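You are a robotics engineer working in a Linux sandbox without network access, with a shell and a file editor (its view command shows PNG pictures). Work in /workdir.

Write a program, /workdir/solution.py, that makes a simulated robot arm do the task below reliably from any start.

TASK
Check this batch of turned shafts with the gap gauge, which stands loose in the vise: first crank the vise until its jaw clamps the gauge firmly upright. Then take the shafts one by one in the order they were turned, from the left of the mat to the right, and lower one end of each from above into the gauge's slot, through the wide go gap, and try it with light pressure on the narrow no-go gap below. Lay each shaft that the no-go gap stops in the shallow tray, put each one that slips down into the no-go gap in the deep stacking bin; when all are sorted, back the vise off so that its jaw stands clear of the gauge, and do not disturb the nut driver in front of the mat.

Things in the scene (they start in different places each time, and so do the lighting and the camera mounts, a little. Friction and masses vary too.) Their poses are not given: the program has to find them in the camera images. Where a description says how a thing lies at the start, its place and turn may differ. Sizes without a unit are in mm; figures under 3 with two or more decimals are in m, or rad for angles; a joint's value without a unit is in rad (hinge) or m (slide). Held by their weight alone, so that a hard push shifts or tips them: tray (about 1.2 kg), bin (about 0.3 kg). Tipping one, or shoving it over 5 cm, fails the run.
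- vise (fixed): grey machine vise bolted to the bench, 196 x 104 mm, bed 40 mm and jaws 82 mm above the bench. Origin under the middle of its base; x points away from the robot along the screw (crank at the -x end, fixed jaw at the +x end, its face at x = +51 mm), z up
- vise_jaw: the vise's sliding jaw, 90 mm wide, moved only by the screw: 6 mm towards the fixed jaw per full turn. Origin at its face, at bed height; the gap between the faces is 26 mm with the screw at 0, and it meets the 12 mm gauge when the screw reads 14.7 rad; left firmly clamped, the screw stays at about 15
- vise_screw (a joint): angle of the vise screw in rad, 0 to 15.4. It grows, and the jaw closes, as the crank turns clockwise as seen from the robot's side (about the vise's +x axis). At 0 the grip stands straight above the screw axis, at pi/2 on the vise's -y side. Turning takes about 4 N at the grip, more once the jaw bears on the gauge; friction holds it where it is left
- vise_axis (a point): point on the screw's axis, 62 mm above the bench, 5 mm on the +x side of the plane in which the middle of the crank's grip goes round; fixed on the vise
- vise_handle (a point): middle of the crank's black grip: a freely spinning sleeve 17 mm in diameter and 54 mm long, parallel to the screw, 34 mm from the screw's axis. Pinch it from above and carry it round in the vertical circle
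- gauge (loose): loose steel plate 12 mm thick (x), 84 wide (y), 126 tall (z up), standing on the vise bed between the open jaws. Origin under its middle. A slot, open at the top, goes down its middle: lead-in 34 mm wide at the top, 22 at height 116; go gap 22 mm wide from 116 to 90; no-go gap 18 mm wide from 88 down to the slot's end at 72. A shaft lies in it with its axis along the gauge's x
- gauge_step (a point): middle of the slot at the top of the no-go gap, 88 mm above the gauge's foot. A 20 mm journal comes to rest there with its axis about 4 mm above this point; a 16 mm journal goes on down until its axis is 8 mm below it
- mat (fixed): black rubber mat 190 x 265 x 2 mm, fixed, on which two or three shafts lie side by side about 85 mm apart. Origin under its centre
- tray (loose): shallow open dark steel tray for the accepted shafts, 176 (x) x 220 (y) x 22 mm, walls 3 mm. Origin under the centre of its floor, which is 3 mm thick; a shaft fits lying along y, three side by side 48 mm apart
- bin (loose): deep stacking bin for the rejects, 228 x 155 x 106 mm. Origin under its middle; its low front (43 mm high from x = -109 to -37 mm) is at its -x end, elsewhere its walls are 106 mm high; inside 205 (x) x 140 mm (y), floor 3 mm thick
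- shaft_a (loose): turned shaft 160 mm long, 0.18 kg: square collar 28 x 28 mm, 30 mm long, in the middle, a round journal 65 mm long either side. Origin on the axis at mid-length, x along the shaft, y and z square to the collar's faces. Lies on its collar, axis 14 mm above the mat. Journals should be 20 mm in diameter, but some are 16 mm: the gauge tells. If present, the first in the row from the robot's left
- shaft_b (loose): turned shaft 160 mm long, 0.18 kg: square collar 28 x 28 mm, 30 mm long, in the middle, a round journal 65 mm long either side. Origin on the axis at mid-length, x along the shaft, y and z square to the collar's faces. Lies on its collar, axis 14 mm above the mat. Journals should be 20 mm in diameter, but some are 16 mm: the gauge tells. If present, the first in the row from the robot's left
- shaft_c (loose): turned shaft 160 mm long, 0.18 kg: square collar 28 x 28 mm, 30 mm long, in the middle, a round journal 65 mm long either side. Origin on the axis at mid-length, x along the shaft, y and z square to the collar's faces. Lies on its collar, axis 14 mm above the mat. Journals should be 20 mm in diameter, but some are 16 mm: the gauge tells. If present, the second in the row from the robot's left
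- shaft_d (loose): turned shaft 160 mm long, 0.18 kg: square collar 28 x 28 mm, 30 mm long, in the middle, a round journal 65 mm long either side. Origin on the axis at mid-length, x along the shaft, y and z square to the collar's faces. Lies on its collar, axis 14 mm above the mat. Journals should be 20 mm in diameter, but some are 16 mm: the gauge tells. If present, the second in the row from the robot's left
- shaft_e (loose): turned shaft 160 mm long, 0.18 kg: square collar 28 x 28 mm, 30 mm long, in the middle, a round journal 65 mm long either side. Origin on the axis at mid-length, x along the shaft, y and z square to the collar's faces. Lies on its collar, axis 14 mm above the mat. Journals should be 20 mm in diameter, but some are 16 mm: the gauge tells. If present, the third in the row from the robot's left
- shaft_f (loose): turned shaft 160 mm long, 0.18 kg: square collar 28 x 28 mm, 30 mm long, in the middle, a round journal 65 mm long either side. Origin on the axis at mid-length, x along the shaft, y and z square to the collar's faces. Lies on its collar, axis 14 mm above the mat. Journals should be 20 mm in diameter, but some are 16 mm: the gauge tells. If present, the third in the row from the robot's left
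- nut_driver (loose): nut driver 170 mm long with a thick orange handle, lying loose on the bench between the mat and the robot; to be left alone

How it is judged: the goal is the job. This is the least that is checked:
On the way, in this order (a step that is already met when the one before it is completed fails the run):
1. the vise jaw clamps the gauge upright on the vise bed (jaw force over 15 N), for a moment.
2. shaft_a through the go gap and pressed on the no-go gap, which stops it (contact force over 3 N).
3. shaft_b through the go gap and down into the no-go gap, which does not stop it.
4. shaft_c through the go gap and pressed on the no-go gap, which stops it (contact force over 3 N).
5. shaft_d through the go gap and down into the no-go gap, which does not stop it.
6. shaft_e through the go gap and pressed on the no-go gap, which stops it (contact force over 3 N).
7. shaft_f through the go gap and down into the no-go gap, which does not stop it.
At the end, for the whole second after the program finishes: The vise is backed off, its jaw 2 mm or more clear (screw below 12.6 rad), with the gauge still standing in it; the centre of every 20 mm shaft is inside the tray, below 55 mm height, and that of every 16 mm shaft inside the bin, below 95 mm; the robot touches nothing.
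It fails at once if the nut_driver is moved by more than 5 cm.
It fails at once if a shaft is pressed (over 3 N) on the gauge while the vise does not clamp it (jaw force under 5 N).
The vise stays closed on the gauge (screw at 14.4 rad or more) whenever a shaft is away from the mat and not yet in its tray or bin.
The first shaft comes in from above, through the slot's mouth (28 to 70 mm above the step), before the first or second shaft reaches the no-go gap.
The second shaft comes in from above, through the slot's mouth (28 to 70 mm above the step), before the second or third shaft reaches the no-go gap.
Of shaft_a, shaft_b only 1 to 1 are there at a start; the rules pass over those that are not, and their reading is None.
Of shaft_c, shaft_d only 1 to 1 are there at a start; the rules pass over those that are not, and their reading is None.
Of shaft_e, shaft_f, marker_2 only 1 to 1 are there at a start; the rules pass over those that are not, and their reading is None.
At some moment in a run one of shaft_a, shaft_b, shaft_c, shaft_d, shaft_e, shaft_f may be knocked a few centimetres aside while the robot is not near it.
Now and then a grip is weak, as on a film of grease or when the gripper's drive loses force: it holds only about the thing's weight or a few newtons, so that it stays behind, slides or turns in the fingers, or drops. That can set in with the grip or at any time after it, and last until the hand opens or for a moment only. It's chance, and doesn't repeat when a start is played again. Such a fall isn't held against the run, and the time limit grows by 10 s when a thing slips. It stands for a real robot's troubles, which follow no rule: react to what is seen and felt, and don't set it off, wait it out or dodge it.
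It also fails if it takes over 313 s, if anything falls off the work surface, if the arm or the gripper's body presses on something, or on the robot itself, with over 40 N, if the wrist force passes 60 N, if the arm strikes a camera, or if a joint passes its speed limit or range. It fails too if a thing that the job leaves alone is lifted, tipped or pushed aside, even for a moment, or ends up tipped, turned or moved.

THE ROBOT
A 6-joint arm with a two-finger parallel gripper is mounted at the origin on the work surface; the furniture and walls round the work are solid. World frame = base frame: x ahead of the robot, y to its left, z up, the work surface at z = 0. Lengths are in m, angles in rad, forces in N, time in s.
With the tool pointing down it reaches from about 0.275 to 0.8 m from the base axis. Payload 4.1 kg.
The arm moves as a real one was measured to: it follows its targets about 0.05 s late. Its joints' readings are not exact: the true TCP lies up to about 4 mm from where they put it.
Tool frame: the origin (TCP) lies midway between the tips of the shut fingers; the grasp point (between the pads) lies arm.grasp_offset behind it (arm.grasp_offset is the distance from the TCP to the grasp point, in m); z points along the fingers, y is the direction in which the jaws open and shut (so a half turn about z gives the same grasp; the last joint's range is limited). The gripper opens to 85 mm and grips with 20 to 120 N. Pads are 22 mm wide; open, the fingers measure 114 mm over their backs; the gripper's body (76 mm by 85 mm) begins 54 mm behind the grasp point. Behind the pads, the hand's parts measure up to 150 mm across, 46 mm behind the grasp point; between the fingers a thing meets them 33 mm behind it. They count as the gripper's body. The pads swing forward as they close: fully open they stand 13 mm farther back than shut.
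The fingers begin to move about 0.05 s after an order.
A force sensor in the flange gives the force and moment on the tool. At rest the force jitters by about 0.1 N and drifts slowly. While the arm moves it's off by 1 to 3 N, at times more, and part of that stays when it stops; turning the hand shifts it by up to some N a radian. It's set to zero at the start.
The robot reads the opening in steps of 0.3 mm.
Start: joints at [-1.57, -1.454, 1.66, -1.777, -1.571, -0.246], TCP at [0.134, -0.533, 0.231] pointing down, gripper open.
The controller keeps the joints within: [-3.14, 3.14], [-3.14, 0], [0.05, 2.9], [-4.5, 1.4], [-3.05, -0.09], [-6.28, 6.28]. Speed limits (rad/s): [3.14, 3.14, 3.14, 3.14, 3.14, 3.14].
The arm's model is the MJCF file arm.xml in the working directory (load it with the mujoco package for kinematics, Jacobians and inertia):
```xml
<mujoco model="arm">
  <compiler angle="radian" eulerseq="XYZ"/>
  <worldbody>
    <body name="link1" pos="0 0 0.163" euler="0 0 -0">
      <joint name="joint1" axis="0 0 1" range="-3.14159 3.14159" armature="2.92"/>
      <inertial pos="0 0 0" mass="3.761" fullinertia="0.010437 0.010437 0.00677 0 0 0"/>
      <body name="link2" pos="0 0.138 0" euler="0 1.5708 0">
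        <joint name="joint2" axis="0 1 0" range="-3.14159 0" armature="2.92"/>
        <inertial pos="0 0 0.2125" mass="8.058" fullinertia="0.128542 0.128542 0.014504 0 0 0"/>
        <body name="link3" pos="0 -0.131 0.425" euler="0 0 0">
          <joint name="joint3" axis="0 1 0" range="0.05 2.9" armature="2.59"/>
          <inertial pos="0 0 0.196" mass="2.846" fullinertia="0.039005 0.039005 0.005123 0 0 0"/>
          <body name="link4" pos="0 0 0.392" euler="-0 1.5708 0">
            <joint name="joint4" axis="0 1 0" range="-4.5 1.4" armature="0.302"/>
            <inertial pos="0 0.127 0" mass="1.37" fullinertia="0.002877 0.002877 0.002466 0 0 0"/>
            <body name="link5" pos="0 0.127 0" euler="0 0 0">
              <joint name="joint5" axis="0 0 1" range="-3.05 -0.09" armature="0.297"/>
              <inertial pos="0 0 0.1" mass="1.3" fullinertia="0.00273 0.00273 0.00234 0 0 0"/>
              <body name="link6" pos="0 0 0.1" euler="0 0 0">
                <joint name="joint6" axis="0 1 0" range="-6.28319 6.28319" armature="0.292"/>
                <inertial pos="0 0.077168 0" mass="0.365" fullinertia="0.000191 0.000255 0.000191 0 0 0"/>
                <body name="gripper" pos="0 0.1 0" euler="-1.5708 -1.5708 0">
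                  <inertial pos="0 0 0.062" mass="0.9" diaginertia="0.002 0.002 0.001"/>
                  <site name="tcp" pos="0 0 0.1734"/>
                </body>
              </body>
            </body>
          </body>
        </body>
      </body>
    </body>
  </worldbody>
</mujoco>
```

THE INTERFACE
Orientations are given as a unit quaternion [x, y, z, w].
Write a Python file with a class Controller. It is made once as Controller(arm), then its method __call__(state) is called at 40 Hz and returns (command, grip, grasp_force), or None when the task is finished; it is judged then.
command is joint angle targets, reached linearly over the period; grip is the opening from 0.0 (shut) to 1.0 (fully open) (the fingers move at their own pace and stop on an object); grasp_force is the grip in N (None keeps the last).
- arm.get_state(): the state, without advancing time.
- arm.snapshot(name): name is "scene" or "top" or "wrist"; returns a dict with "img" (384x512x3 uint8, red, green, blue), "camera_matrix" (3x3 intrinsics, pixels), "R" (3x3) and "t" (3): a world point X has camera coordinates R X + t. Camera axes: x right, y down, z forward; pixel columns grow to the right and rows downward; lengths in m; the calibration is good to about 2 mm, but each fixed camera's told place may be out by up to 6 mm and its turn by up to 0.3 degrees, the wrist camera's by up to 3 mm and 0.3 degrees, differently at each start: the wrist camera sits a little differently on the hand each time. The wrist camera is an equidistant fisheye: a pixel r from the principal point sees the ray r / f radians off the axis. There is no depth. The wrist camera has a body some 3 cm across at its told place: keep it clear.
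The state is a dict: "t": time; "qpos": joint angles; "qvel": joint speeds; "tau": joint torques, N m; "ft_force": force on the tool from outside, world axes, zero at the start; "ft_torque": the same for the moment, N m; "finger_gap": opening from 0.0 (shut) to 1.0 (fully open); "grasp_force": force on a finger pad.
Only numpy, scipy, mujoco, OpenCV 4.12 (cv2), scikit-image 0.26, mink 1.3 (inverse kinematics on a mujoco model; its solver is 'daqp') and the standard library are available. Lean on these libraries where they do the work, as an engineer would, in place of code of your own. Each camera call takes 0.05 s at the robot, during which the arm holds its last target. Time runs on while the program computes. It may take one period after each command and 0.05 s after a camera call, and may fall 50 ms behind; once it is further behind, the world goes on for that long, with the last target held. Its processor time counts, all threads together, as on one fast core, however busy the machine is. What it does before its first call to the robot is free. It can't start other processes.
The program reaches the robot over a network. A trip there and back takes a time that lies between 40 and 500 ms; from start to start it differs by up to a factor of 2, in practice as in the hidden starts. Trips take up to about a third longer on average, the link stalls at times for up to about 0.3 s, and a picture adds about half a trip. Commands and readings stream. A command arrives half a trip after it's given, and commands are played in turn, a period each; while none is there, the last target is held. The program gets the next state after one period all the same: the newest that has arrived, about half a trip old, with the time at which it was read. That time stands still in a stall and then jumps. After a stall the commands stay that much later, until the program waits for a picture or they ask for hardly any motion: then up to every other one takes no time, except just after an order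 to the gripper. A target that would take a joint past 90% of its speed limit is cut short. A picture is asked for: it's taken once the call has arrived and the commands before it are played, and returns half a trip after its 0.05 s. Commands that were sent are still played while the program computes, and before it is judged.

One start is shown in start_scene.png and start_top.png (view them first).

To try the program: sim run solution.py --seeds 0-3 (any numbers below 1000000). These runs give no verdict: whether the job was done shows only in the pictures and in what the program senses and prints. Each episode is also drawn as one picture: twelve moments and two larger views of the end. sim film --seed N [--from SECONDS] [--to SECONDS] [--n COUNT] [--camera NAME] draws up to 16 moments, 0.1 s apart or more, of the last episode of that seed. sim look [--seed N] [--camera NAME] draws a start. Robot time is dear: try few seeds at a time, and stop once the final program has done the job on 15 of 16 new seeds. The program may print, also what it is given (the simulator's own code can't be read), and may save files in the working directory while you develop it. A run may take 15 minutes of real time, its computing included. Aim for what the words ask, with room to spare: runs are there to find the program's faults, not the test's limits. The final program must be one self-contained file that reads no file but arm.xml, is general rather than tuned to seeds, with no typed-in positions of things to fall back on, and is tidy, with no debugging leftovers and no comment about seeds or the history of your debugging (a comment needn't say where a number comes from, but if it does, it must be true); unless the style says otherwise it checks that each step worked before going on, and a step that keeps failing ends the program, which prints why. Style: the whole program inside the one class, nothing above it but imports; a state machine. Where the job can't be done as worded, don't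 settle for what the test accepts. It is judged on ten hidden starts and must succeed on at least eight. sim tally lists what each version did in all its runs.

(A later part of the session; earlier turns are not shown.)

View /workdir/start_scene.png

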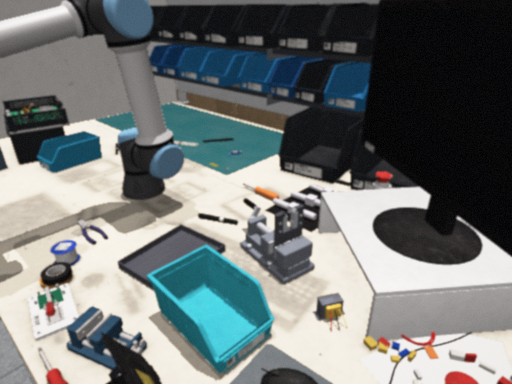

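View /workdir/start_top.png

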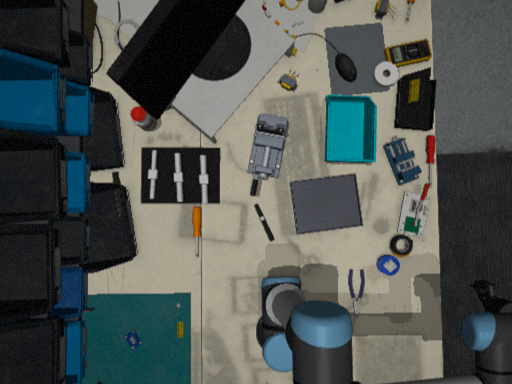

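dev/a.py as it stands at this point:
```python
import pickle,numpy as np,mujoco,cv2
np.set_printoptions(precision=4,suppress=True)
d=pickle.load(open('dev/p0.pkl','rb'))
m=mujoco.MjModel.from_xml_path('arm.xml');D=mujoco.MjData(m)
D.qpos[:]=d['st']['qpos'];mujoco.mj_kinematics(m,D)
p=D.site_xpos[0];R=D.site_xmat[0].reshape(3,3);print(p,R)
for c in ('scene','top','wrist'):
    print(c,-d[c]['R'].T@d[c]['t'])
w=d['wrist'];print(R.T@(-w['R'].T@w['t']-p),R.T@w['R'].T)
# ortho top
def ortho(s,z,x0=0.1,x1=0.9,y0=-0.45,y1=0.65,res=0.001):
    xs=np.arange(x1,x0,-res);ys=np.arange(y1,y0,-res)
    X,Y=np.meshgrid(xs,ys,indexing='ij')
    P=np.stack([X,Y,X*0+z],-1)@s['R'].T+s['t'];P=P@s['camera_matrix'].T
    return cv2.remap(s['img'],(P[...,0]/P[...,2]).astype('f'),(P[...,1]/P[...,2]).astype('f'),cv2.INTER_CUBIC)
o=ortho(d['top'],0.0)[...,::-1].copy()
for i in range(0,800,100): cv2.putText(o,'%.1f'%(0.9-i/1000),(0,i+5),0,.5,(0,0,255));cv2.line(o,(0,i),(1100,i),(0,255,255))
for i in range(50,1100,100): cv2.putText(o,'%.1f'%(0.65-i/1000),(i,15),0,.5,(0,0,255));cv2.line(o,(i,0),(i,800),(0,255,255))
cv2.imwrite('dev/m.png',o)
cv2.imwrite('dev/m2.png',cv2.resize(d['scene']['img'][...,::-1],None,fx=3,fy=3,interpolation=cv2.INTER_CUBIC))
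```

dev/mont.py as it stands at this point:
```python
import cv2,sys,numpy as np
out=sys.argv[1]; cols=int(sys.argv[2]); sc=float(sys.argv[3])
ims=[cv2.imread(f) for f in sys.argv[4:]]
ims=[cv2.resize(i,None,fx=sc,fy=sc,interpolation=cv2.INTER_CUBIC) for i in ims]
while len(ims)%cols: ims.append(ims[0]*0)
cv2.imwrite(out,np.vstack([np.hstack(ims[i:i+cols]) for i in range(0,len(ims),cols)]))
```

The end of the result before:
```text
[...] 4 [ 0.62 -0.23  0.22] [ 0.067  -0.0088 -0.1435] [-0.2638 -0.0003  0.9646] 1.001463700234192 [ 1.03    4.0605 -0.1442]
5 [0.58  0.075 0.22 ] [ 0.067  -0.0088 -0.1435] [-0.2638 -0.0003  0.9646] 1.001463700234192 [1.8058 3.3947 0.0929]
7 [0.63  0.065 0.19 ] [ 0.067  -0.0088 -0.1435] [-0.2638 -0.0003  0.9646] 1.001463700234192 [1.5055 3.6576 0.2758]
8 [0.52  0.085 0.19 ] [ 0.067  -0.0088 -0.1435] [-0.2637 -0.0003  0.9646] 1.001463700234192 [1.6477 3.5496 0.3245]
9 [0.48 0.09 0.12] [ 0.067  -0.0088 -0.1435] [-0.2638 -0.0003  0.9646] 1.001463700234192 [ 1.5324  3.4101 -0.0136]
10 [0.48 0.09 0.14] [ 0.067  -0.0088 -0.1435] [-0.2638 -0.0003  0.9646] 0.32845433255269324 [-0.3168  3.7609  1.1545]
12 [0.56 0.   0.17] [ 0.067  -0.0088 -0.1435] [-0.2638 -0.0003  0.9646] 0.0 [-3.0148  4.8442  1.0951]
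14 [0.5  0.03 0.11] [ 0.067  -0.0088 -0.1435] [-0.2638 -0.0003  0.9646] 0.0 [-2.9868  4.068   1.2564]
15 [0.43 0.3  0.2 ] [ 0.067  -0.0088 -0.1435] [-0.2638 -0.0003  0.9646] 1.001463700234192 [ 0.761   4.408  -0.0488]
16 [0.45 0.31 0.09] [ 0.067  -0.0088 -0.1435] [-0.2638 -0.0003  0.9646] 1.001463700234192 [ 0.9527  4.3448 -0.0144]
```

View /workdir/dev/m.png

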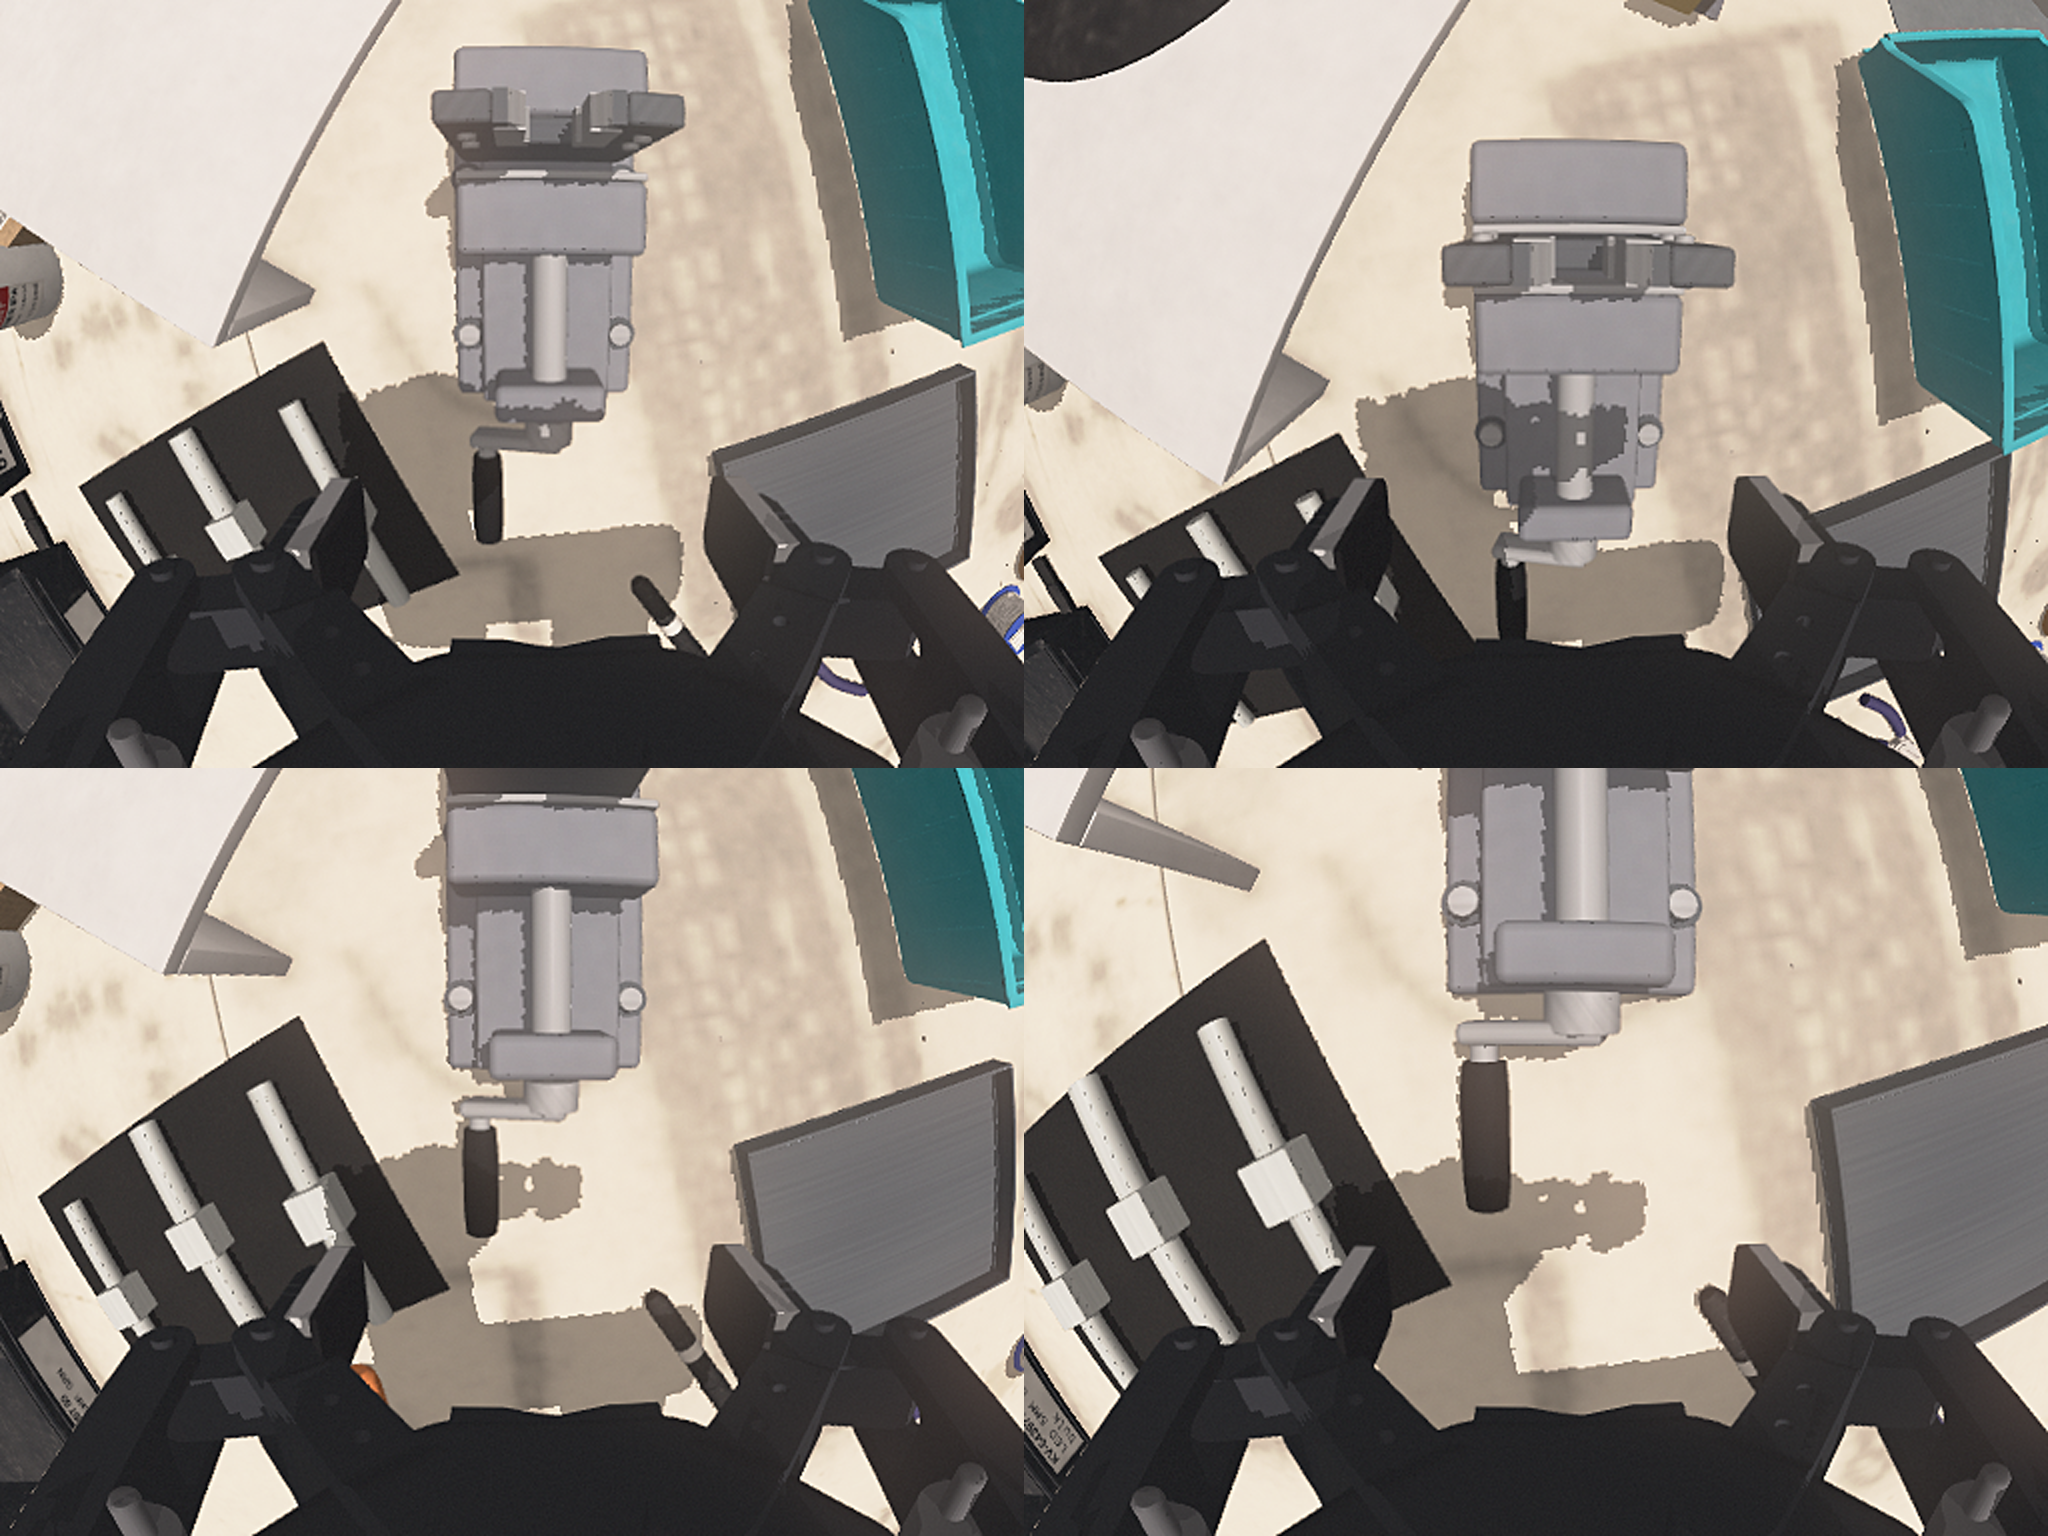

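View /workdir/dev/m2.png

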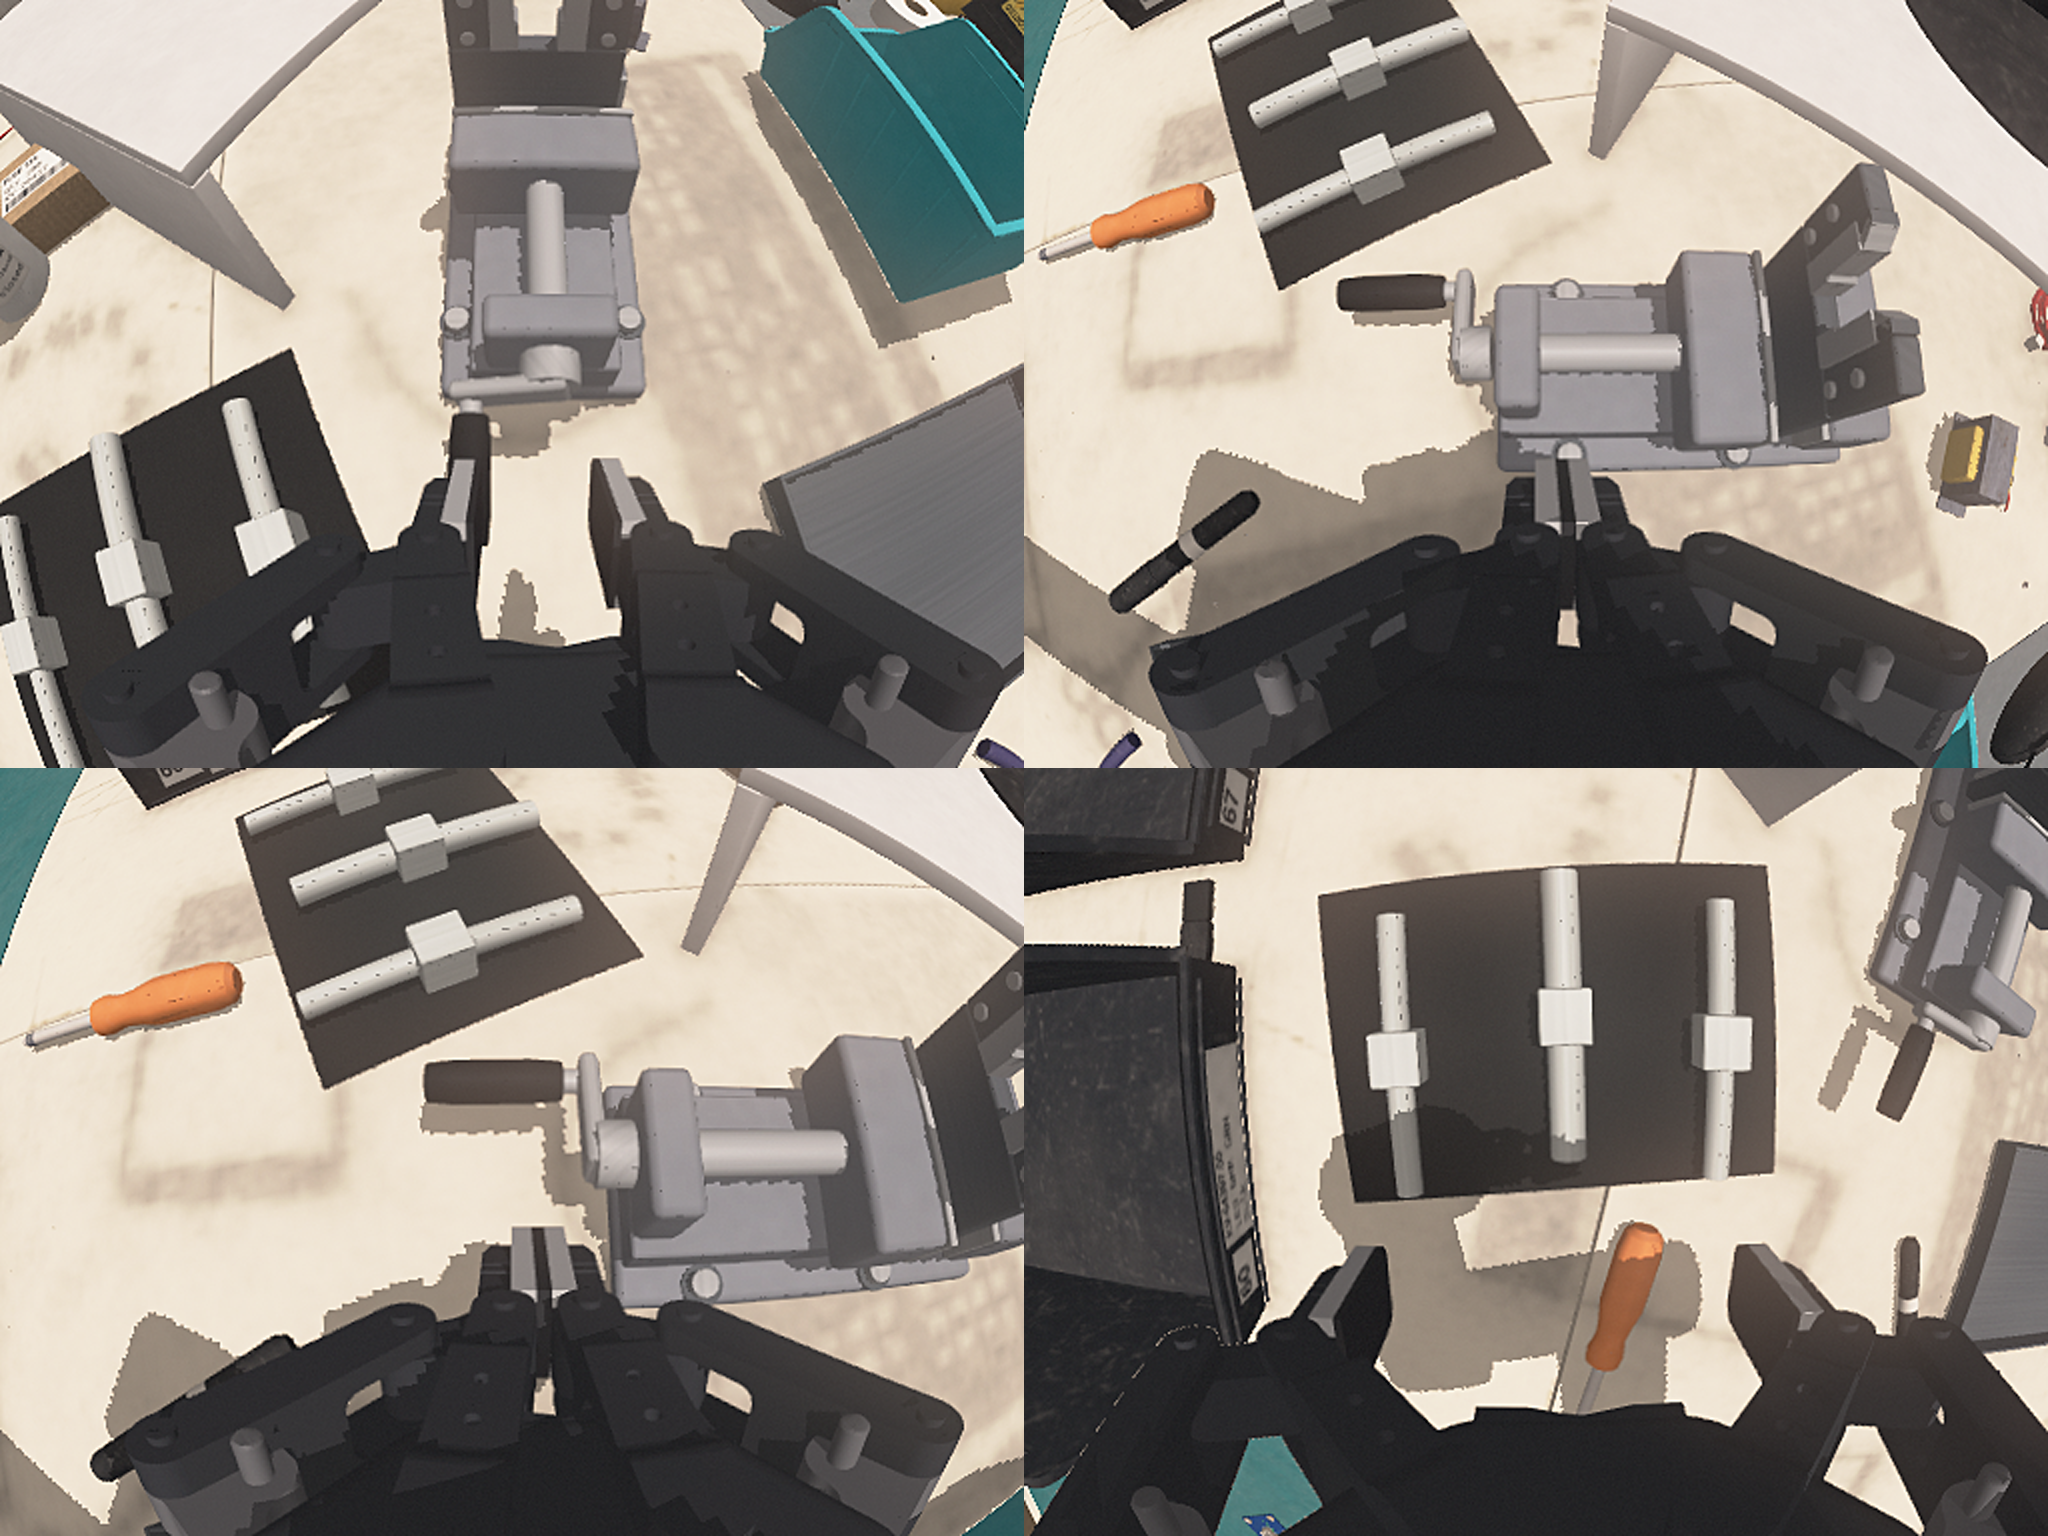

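```bash
cd /workdir; cat > dev/geo.py <<'E'
import pickle,numpy as np,cv2
np.set_printoptions(precision=4,suppress=True)
def proj(s,P):
    C=P@s['R'].T+s['t'];K=s['camera_matrix']
    if s['name']=='wrist':
        r=np.hypot(C[...,0],C[...,1])+1e-12;k=np.arctan2(r,C[...,2])/r
    else: k=1/C[...,2]
    return np.stack([K[0,0]*C[...,0]*k+K[0,2],K[1,1]*C[...,1]*k+K[1,2]],-1)
def ray(s,uv):
    K=s['camera_matrix'];a=(np.array(uv,float)-K[:2,2])/K[0,0]
    if s['name']=='wrist':
        r=np.linalg.norm(a);d=np.r_[a/r*np.sin(r),np.cos(r)]
    else: d=np.r_[a,1];d/=np.linalg.norm(d)
    return -s['R'].T@s['t'],s['R'].T@d
def tri(L):
    A=0;b=0
    for s,uv in L:
        o,d=ray(s,uv);M=np.eye(3)-np.outer(d,d);A=A+M;b=b+M@o
    return np.linalg.solve(A,b)
def ortho(s,pose,z,x0,x1,y0,y1,res,grid=0.01):
    xs=np.arange(x1,x0,-res);ys=np.arange(y1,y0,-res)
    X,Y=np.meshgrid(xs,ys,indexing='ij');c,n=np.cos(pose[2]),np.sin(pose[2])
    uv=proj(s,np.stack([pose[0]+c*X-n*Y,pose[1]+n*X+c*Y,X*0+z],-1)).astype('f')
    o=cv2.remap(s['img'],uv[...,0],uv[...,1],cv2.INTER_CUBIC)[...,::-1].copy()
    g=o.copy()
    for x in np.arange(np.ceil(x0/grid)*grid,x1,grid):
        i=int(round((x1-x)/res));cv2.line(g,(0,i),(o.shape[1],i),(0,0,255));cv2.putText(o,'%d'%round(x*1000),(0,i),0,.4,(255,0,0))
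    for y in np.arange(np.ceil(y0/grid)*grid,y1,grid):
        i=int(round((y1-y)/res));cv2.line(g,(i,0),(i,o.shape[0]),(0,0,255));cv2.putText(o,'%d'%round(y*1000),(i,10),0,.35,(255,0,0))
    return cv2.addWeighted(o,.8,g,.2,0)
E
cat > dev/a.py <<'E'
from geo import *
sh,log=pickle.load(open('dev/p1.pkl','rb'))
pose=(0.642,0.0625,-0.19)
cv2.imwrite('dev/m.png',np.hstack([ortho(sh[i],pose,z,-.19,.11,-.06,.06,.00025) for i,z in ((5,.082),(7,.082),(9,.062),(7,.166))]))
E
python dev/a.py;  python dev/mont.py dev/m2.png 3 1.3 dev/s_0[346].png dev/s_1[1367].png
```

View /workdir/dev/m.png

View /workdir/dev/m2.png

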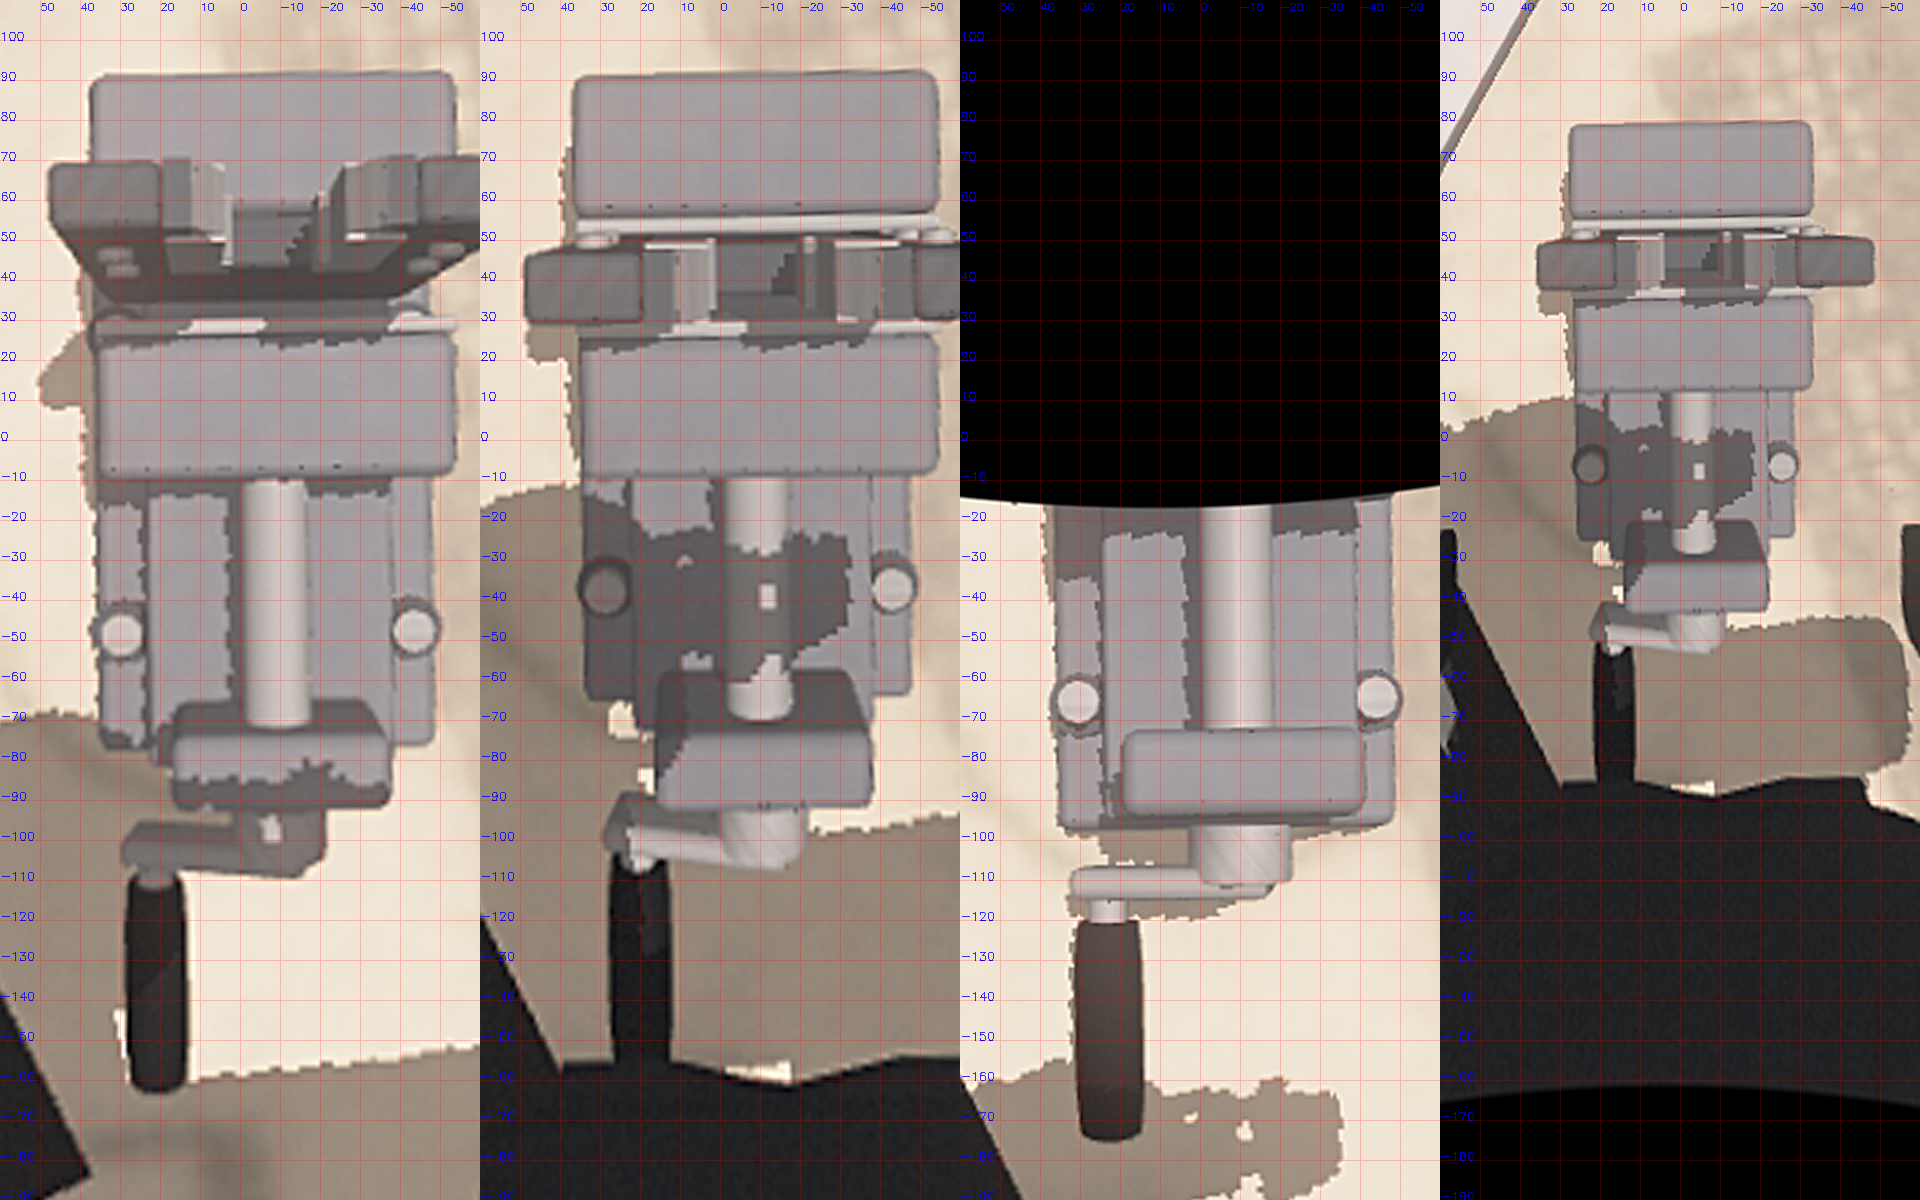

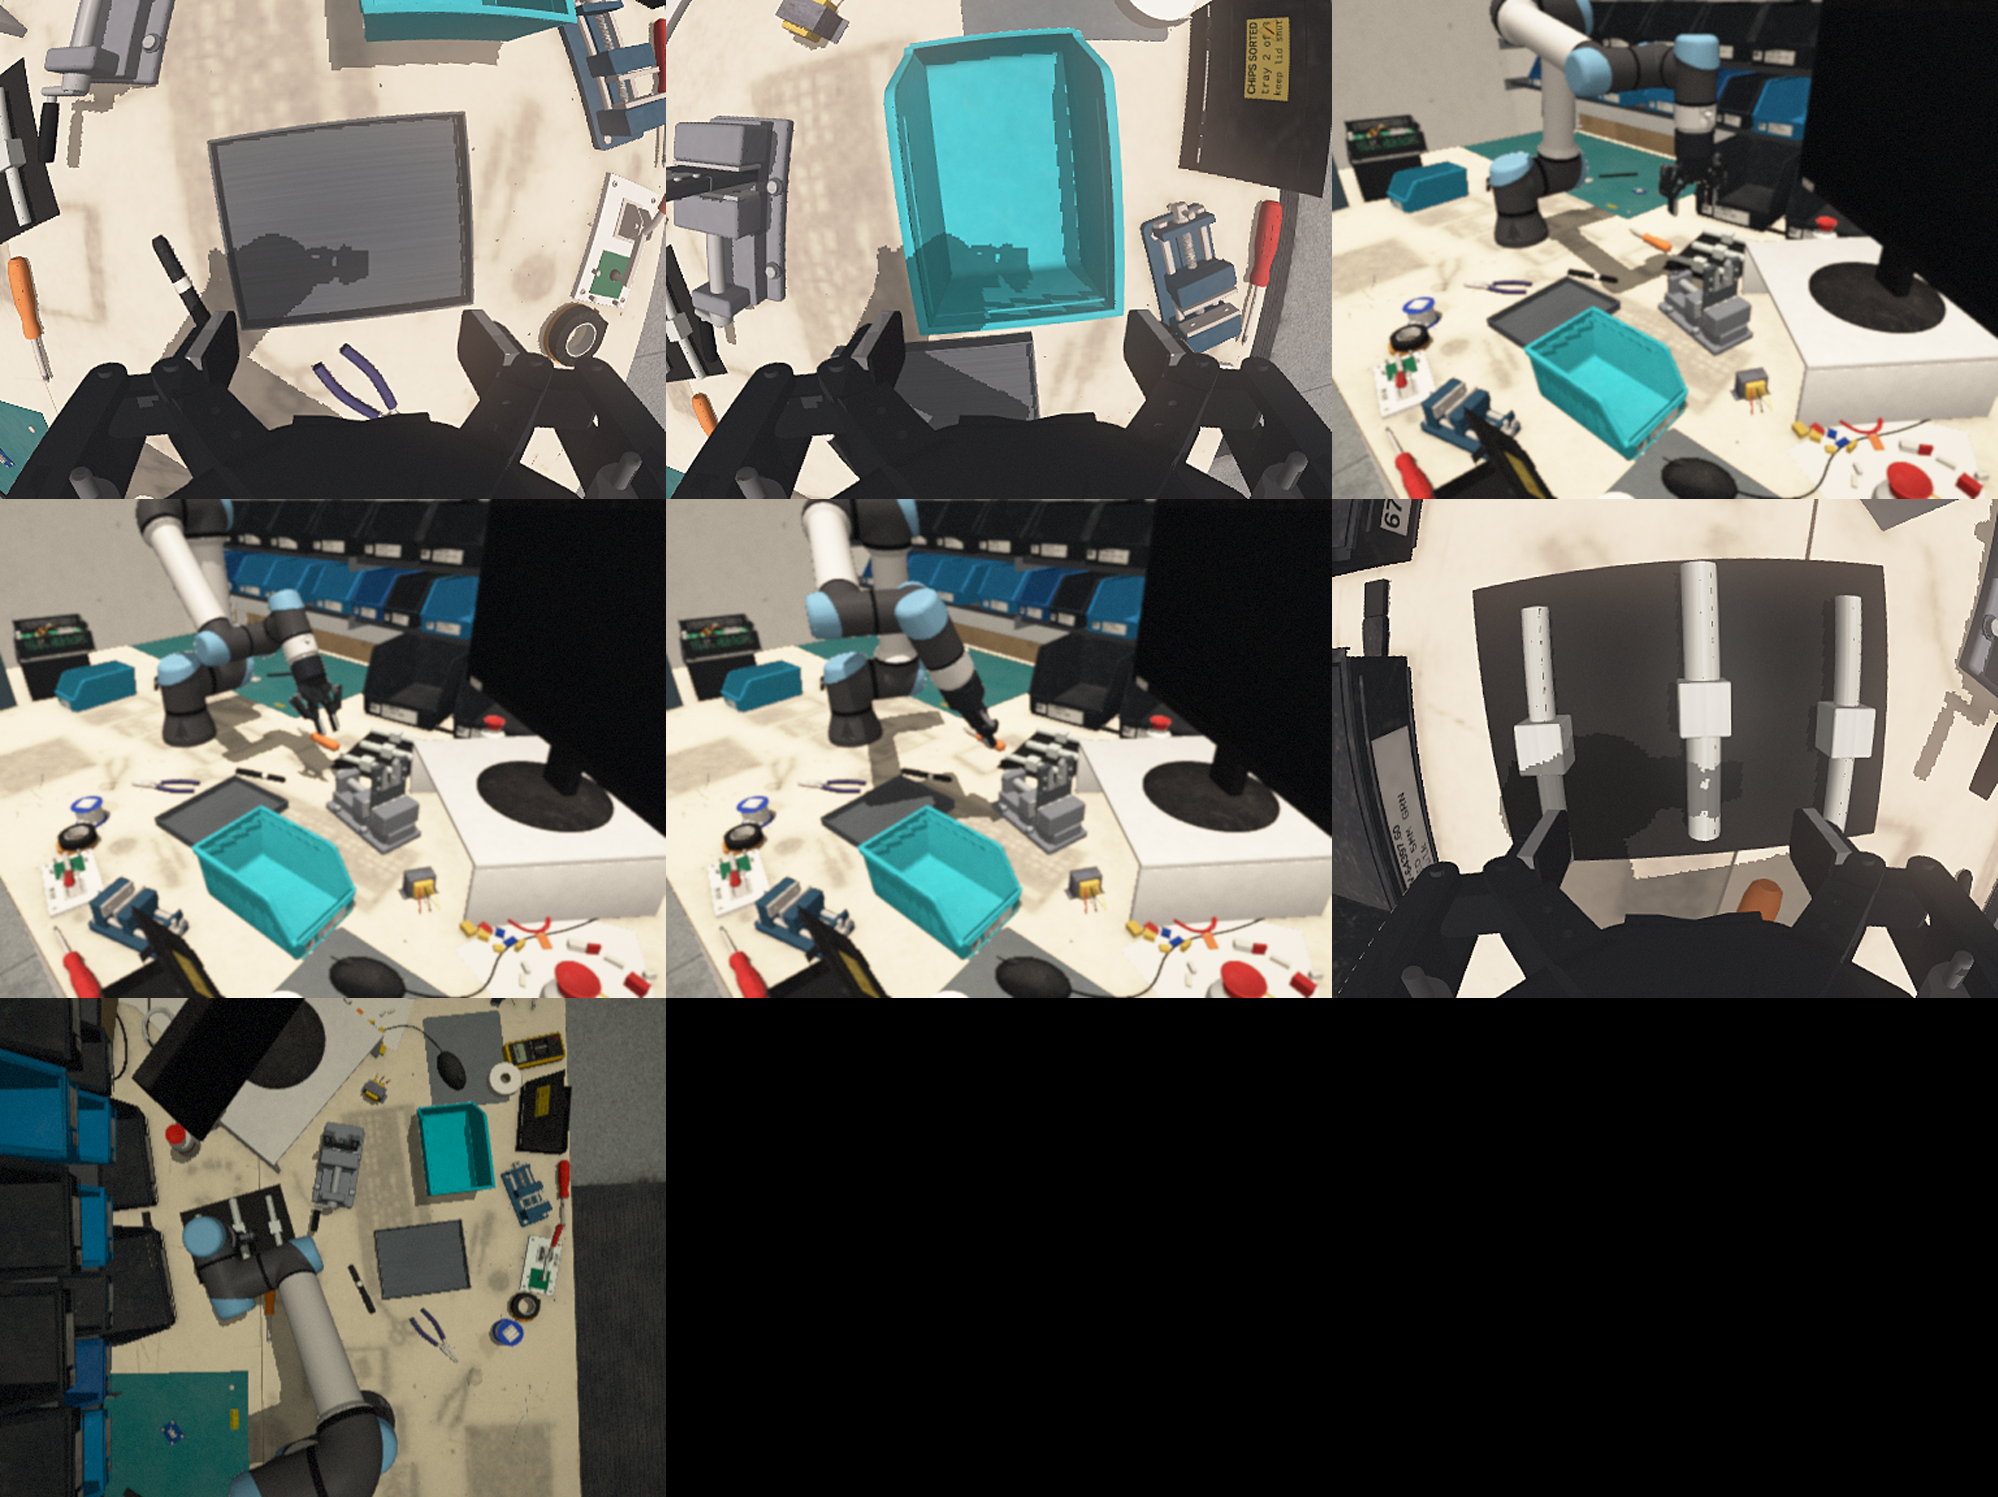

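```bash
cd /workdir; cat > dev/a.py <<'E'
from geo import *
sh,log=pickle.load(open('dev/p1.pkl','rb'))
pose=(0.6415,0.0545,-0.197)
cv2.imwrite('dev/m.png',np.hstack([ortho(sh[i],pose,z,-.19,.11,-.06,.06,.00025) for i,z in ((8,.082),(12,.082),(14,.082),(5,.012))]))
def loc(P):
    c,n=np.cos(pose[2]),np.sin(pose[2]);d=P-[pose[0],pose[1],0];return np.array([c*d[0]+n*d[1],-n*d[0]+c*d[1],d[2]])*1000
h=lambda x,y:((x%1024)/2-.25,(y%768)/2-.25)
print('bolt',loc(tri([(sh[5],h(469,335)),(sh[7],h(1490,434)),(sh[8],h(459,998)),(sh[9],h(1462,901)),(sh[10],h(456,318)),(sh[12],h(1566,288))])))
print('bolt',loc(tri([(sh[5],h(621,335)),(sh[7],h(1649,433)),(sh[8],h(631,998)),(sh[9],h(1684,903)),(sh[10],h(630,317)),(sh[14],h(706,1282))])))
print('gripend',loc(tri([(sh[5],h(488,543)),(sh[8],h(481,1237)),(sh[9],h(1488,1212)),(sh[12],h(1337,293)),(sh[14],h(423,1083))])))
print('gripin',loc(tri([(sh[5],h(487,450)),(sh[8],h(479,1126)),(sh[9],h(1485,1061)),(sh[12],h(1446,291)),(sh[14],h(563,1080))])))
print('endblock',loc(tri([(sh[8],h(553,1055)),(sh[9],h(1585,953)),(sh[10],h(550,315)),(sh[12],h(1518,347)),(sh[14],h(670,1137))])))
print('base corner',loc(tri([(sh[5],h(629,391)),(sh[8],h(641,1066)),(sh[9],h(1695,993)),(sh[7],h(1659,488))])))
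E
python dev/a.py
```

View /workdir/dev/m.png

```text
bolt [-61.2023  41.7904  20.6479]
bolt [-58.7935 -48.1094  21.0091]
gripend [-182.2372   28.7042   47.4421]
gripin [-123.6603   30.0944   45.5017]
endblock [-85.1545  -3.7503  71.229 ]
base corner [-95.3266 -55.9997  16.5681]
```

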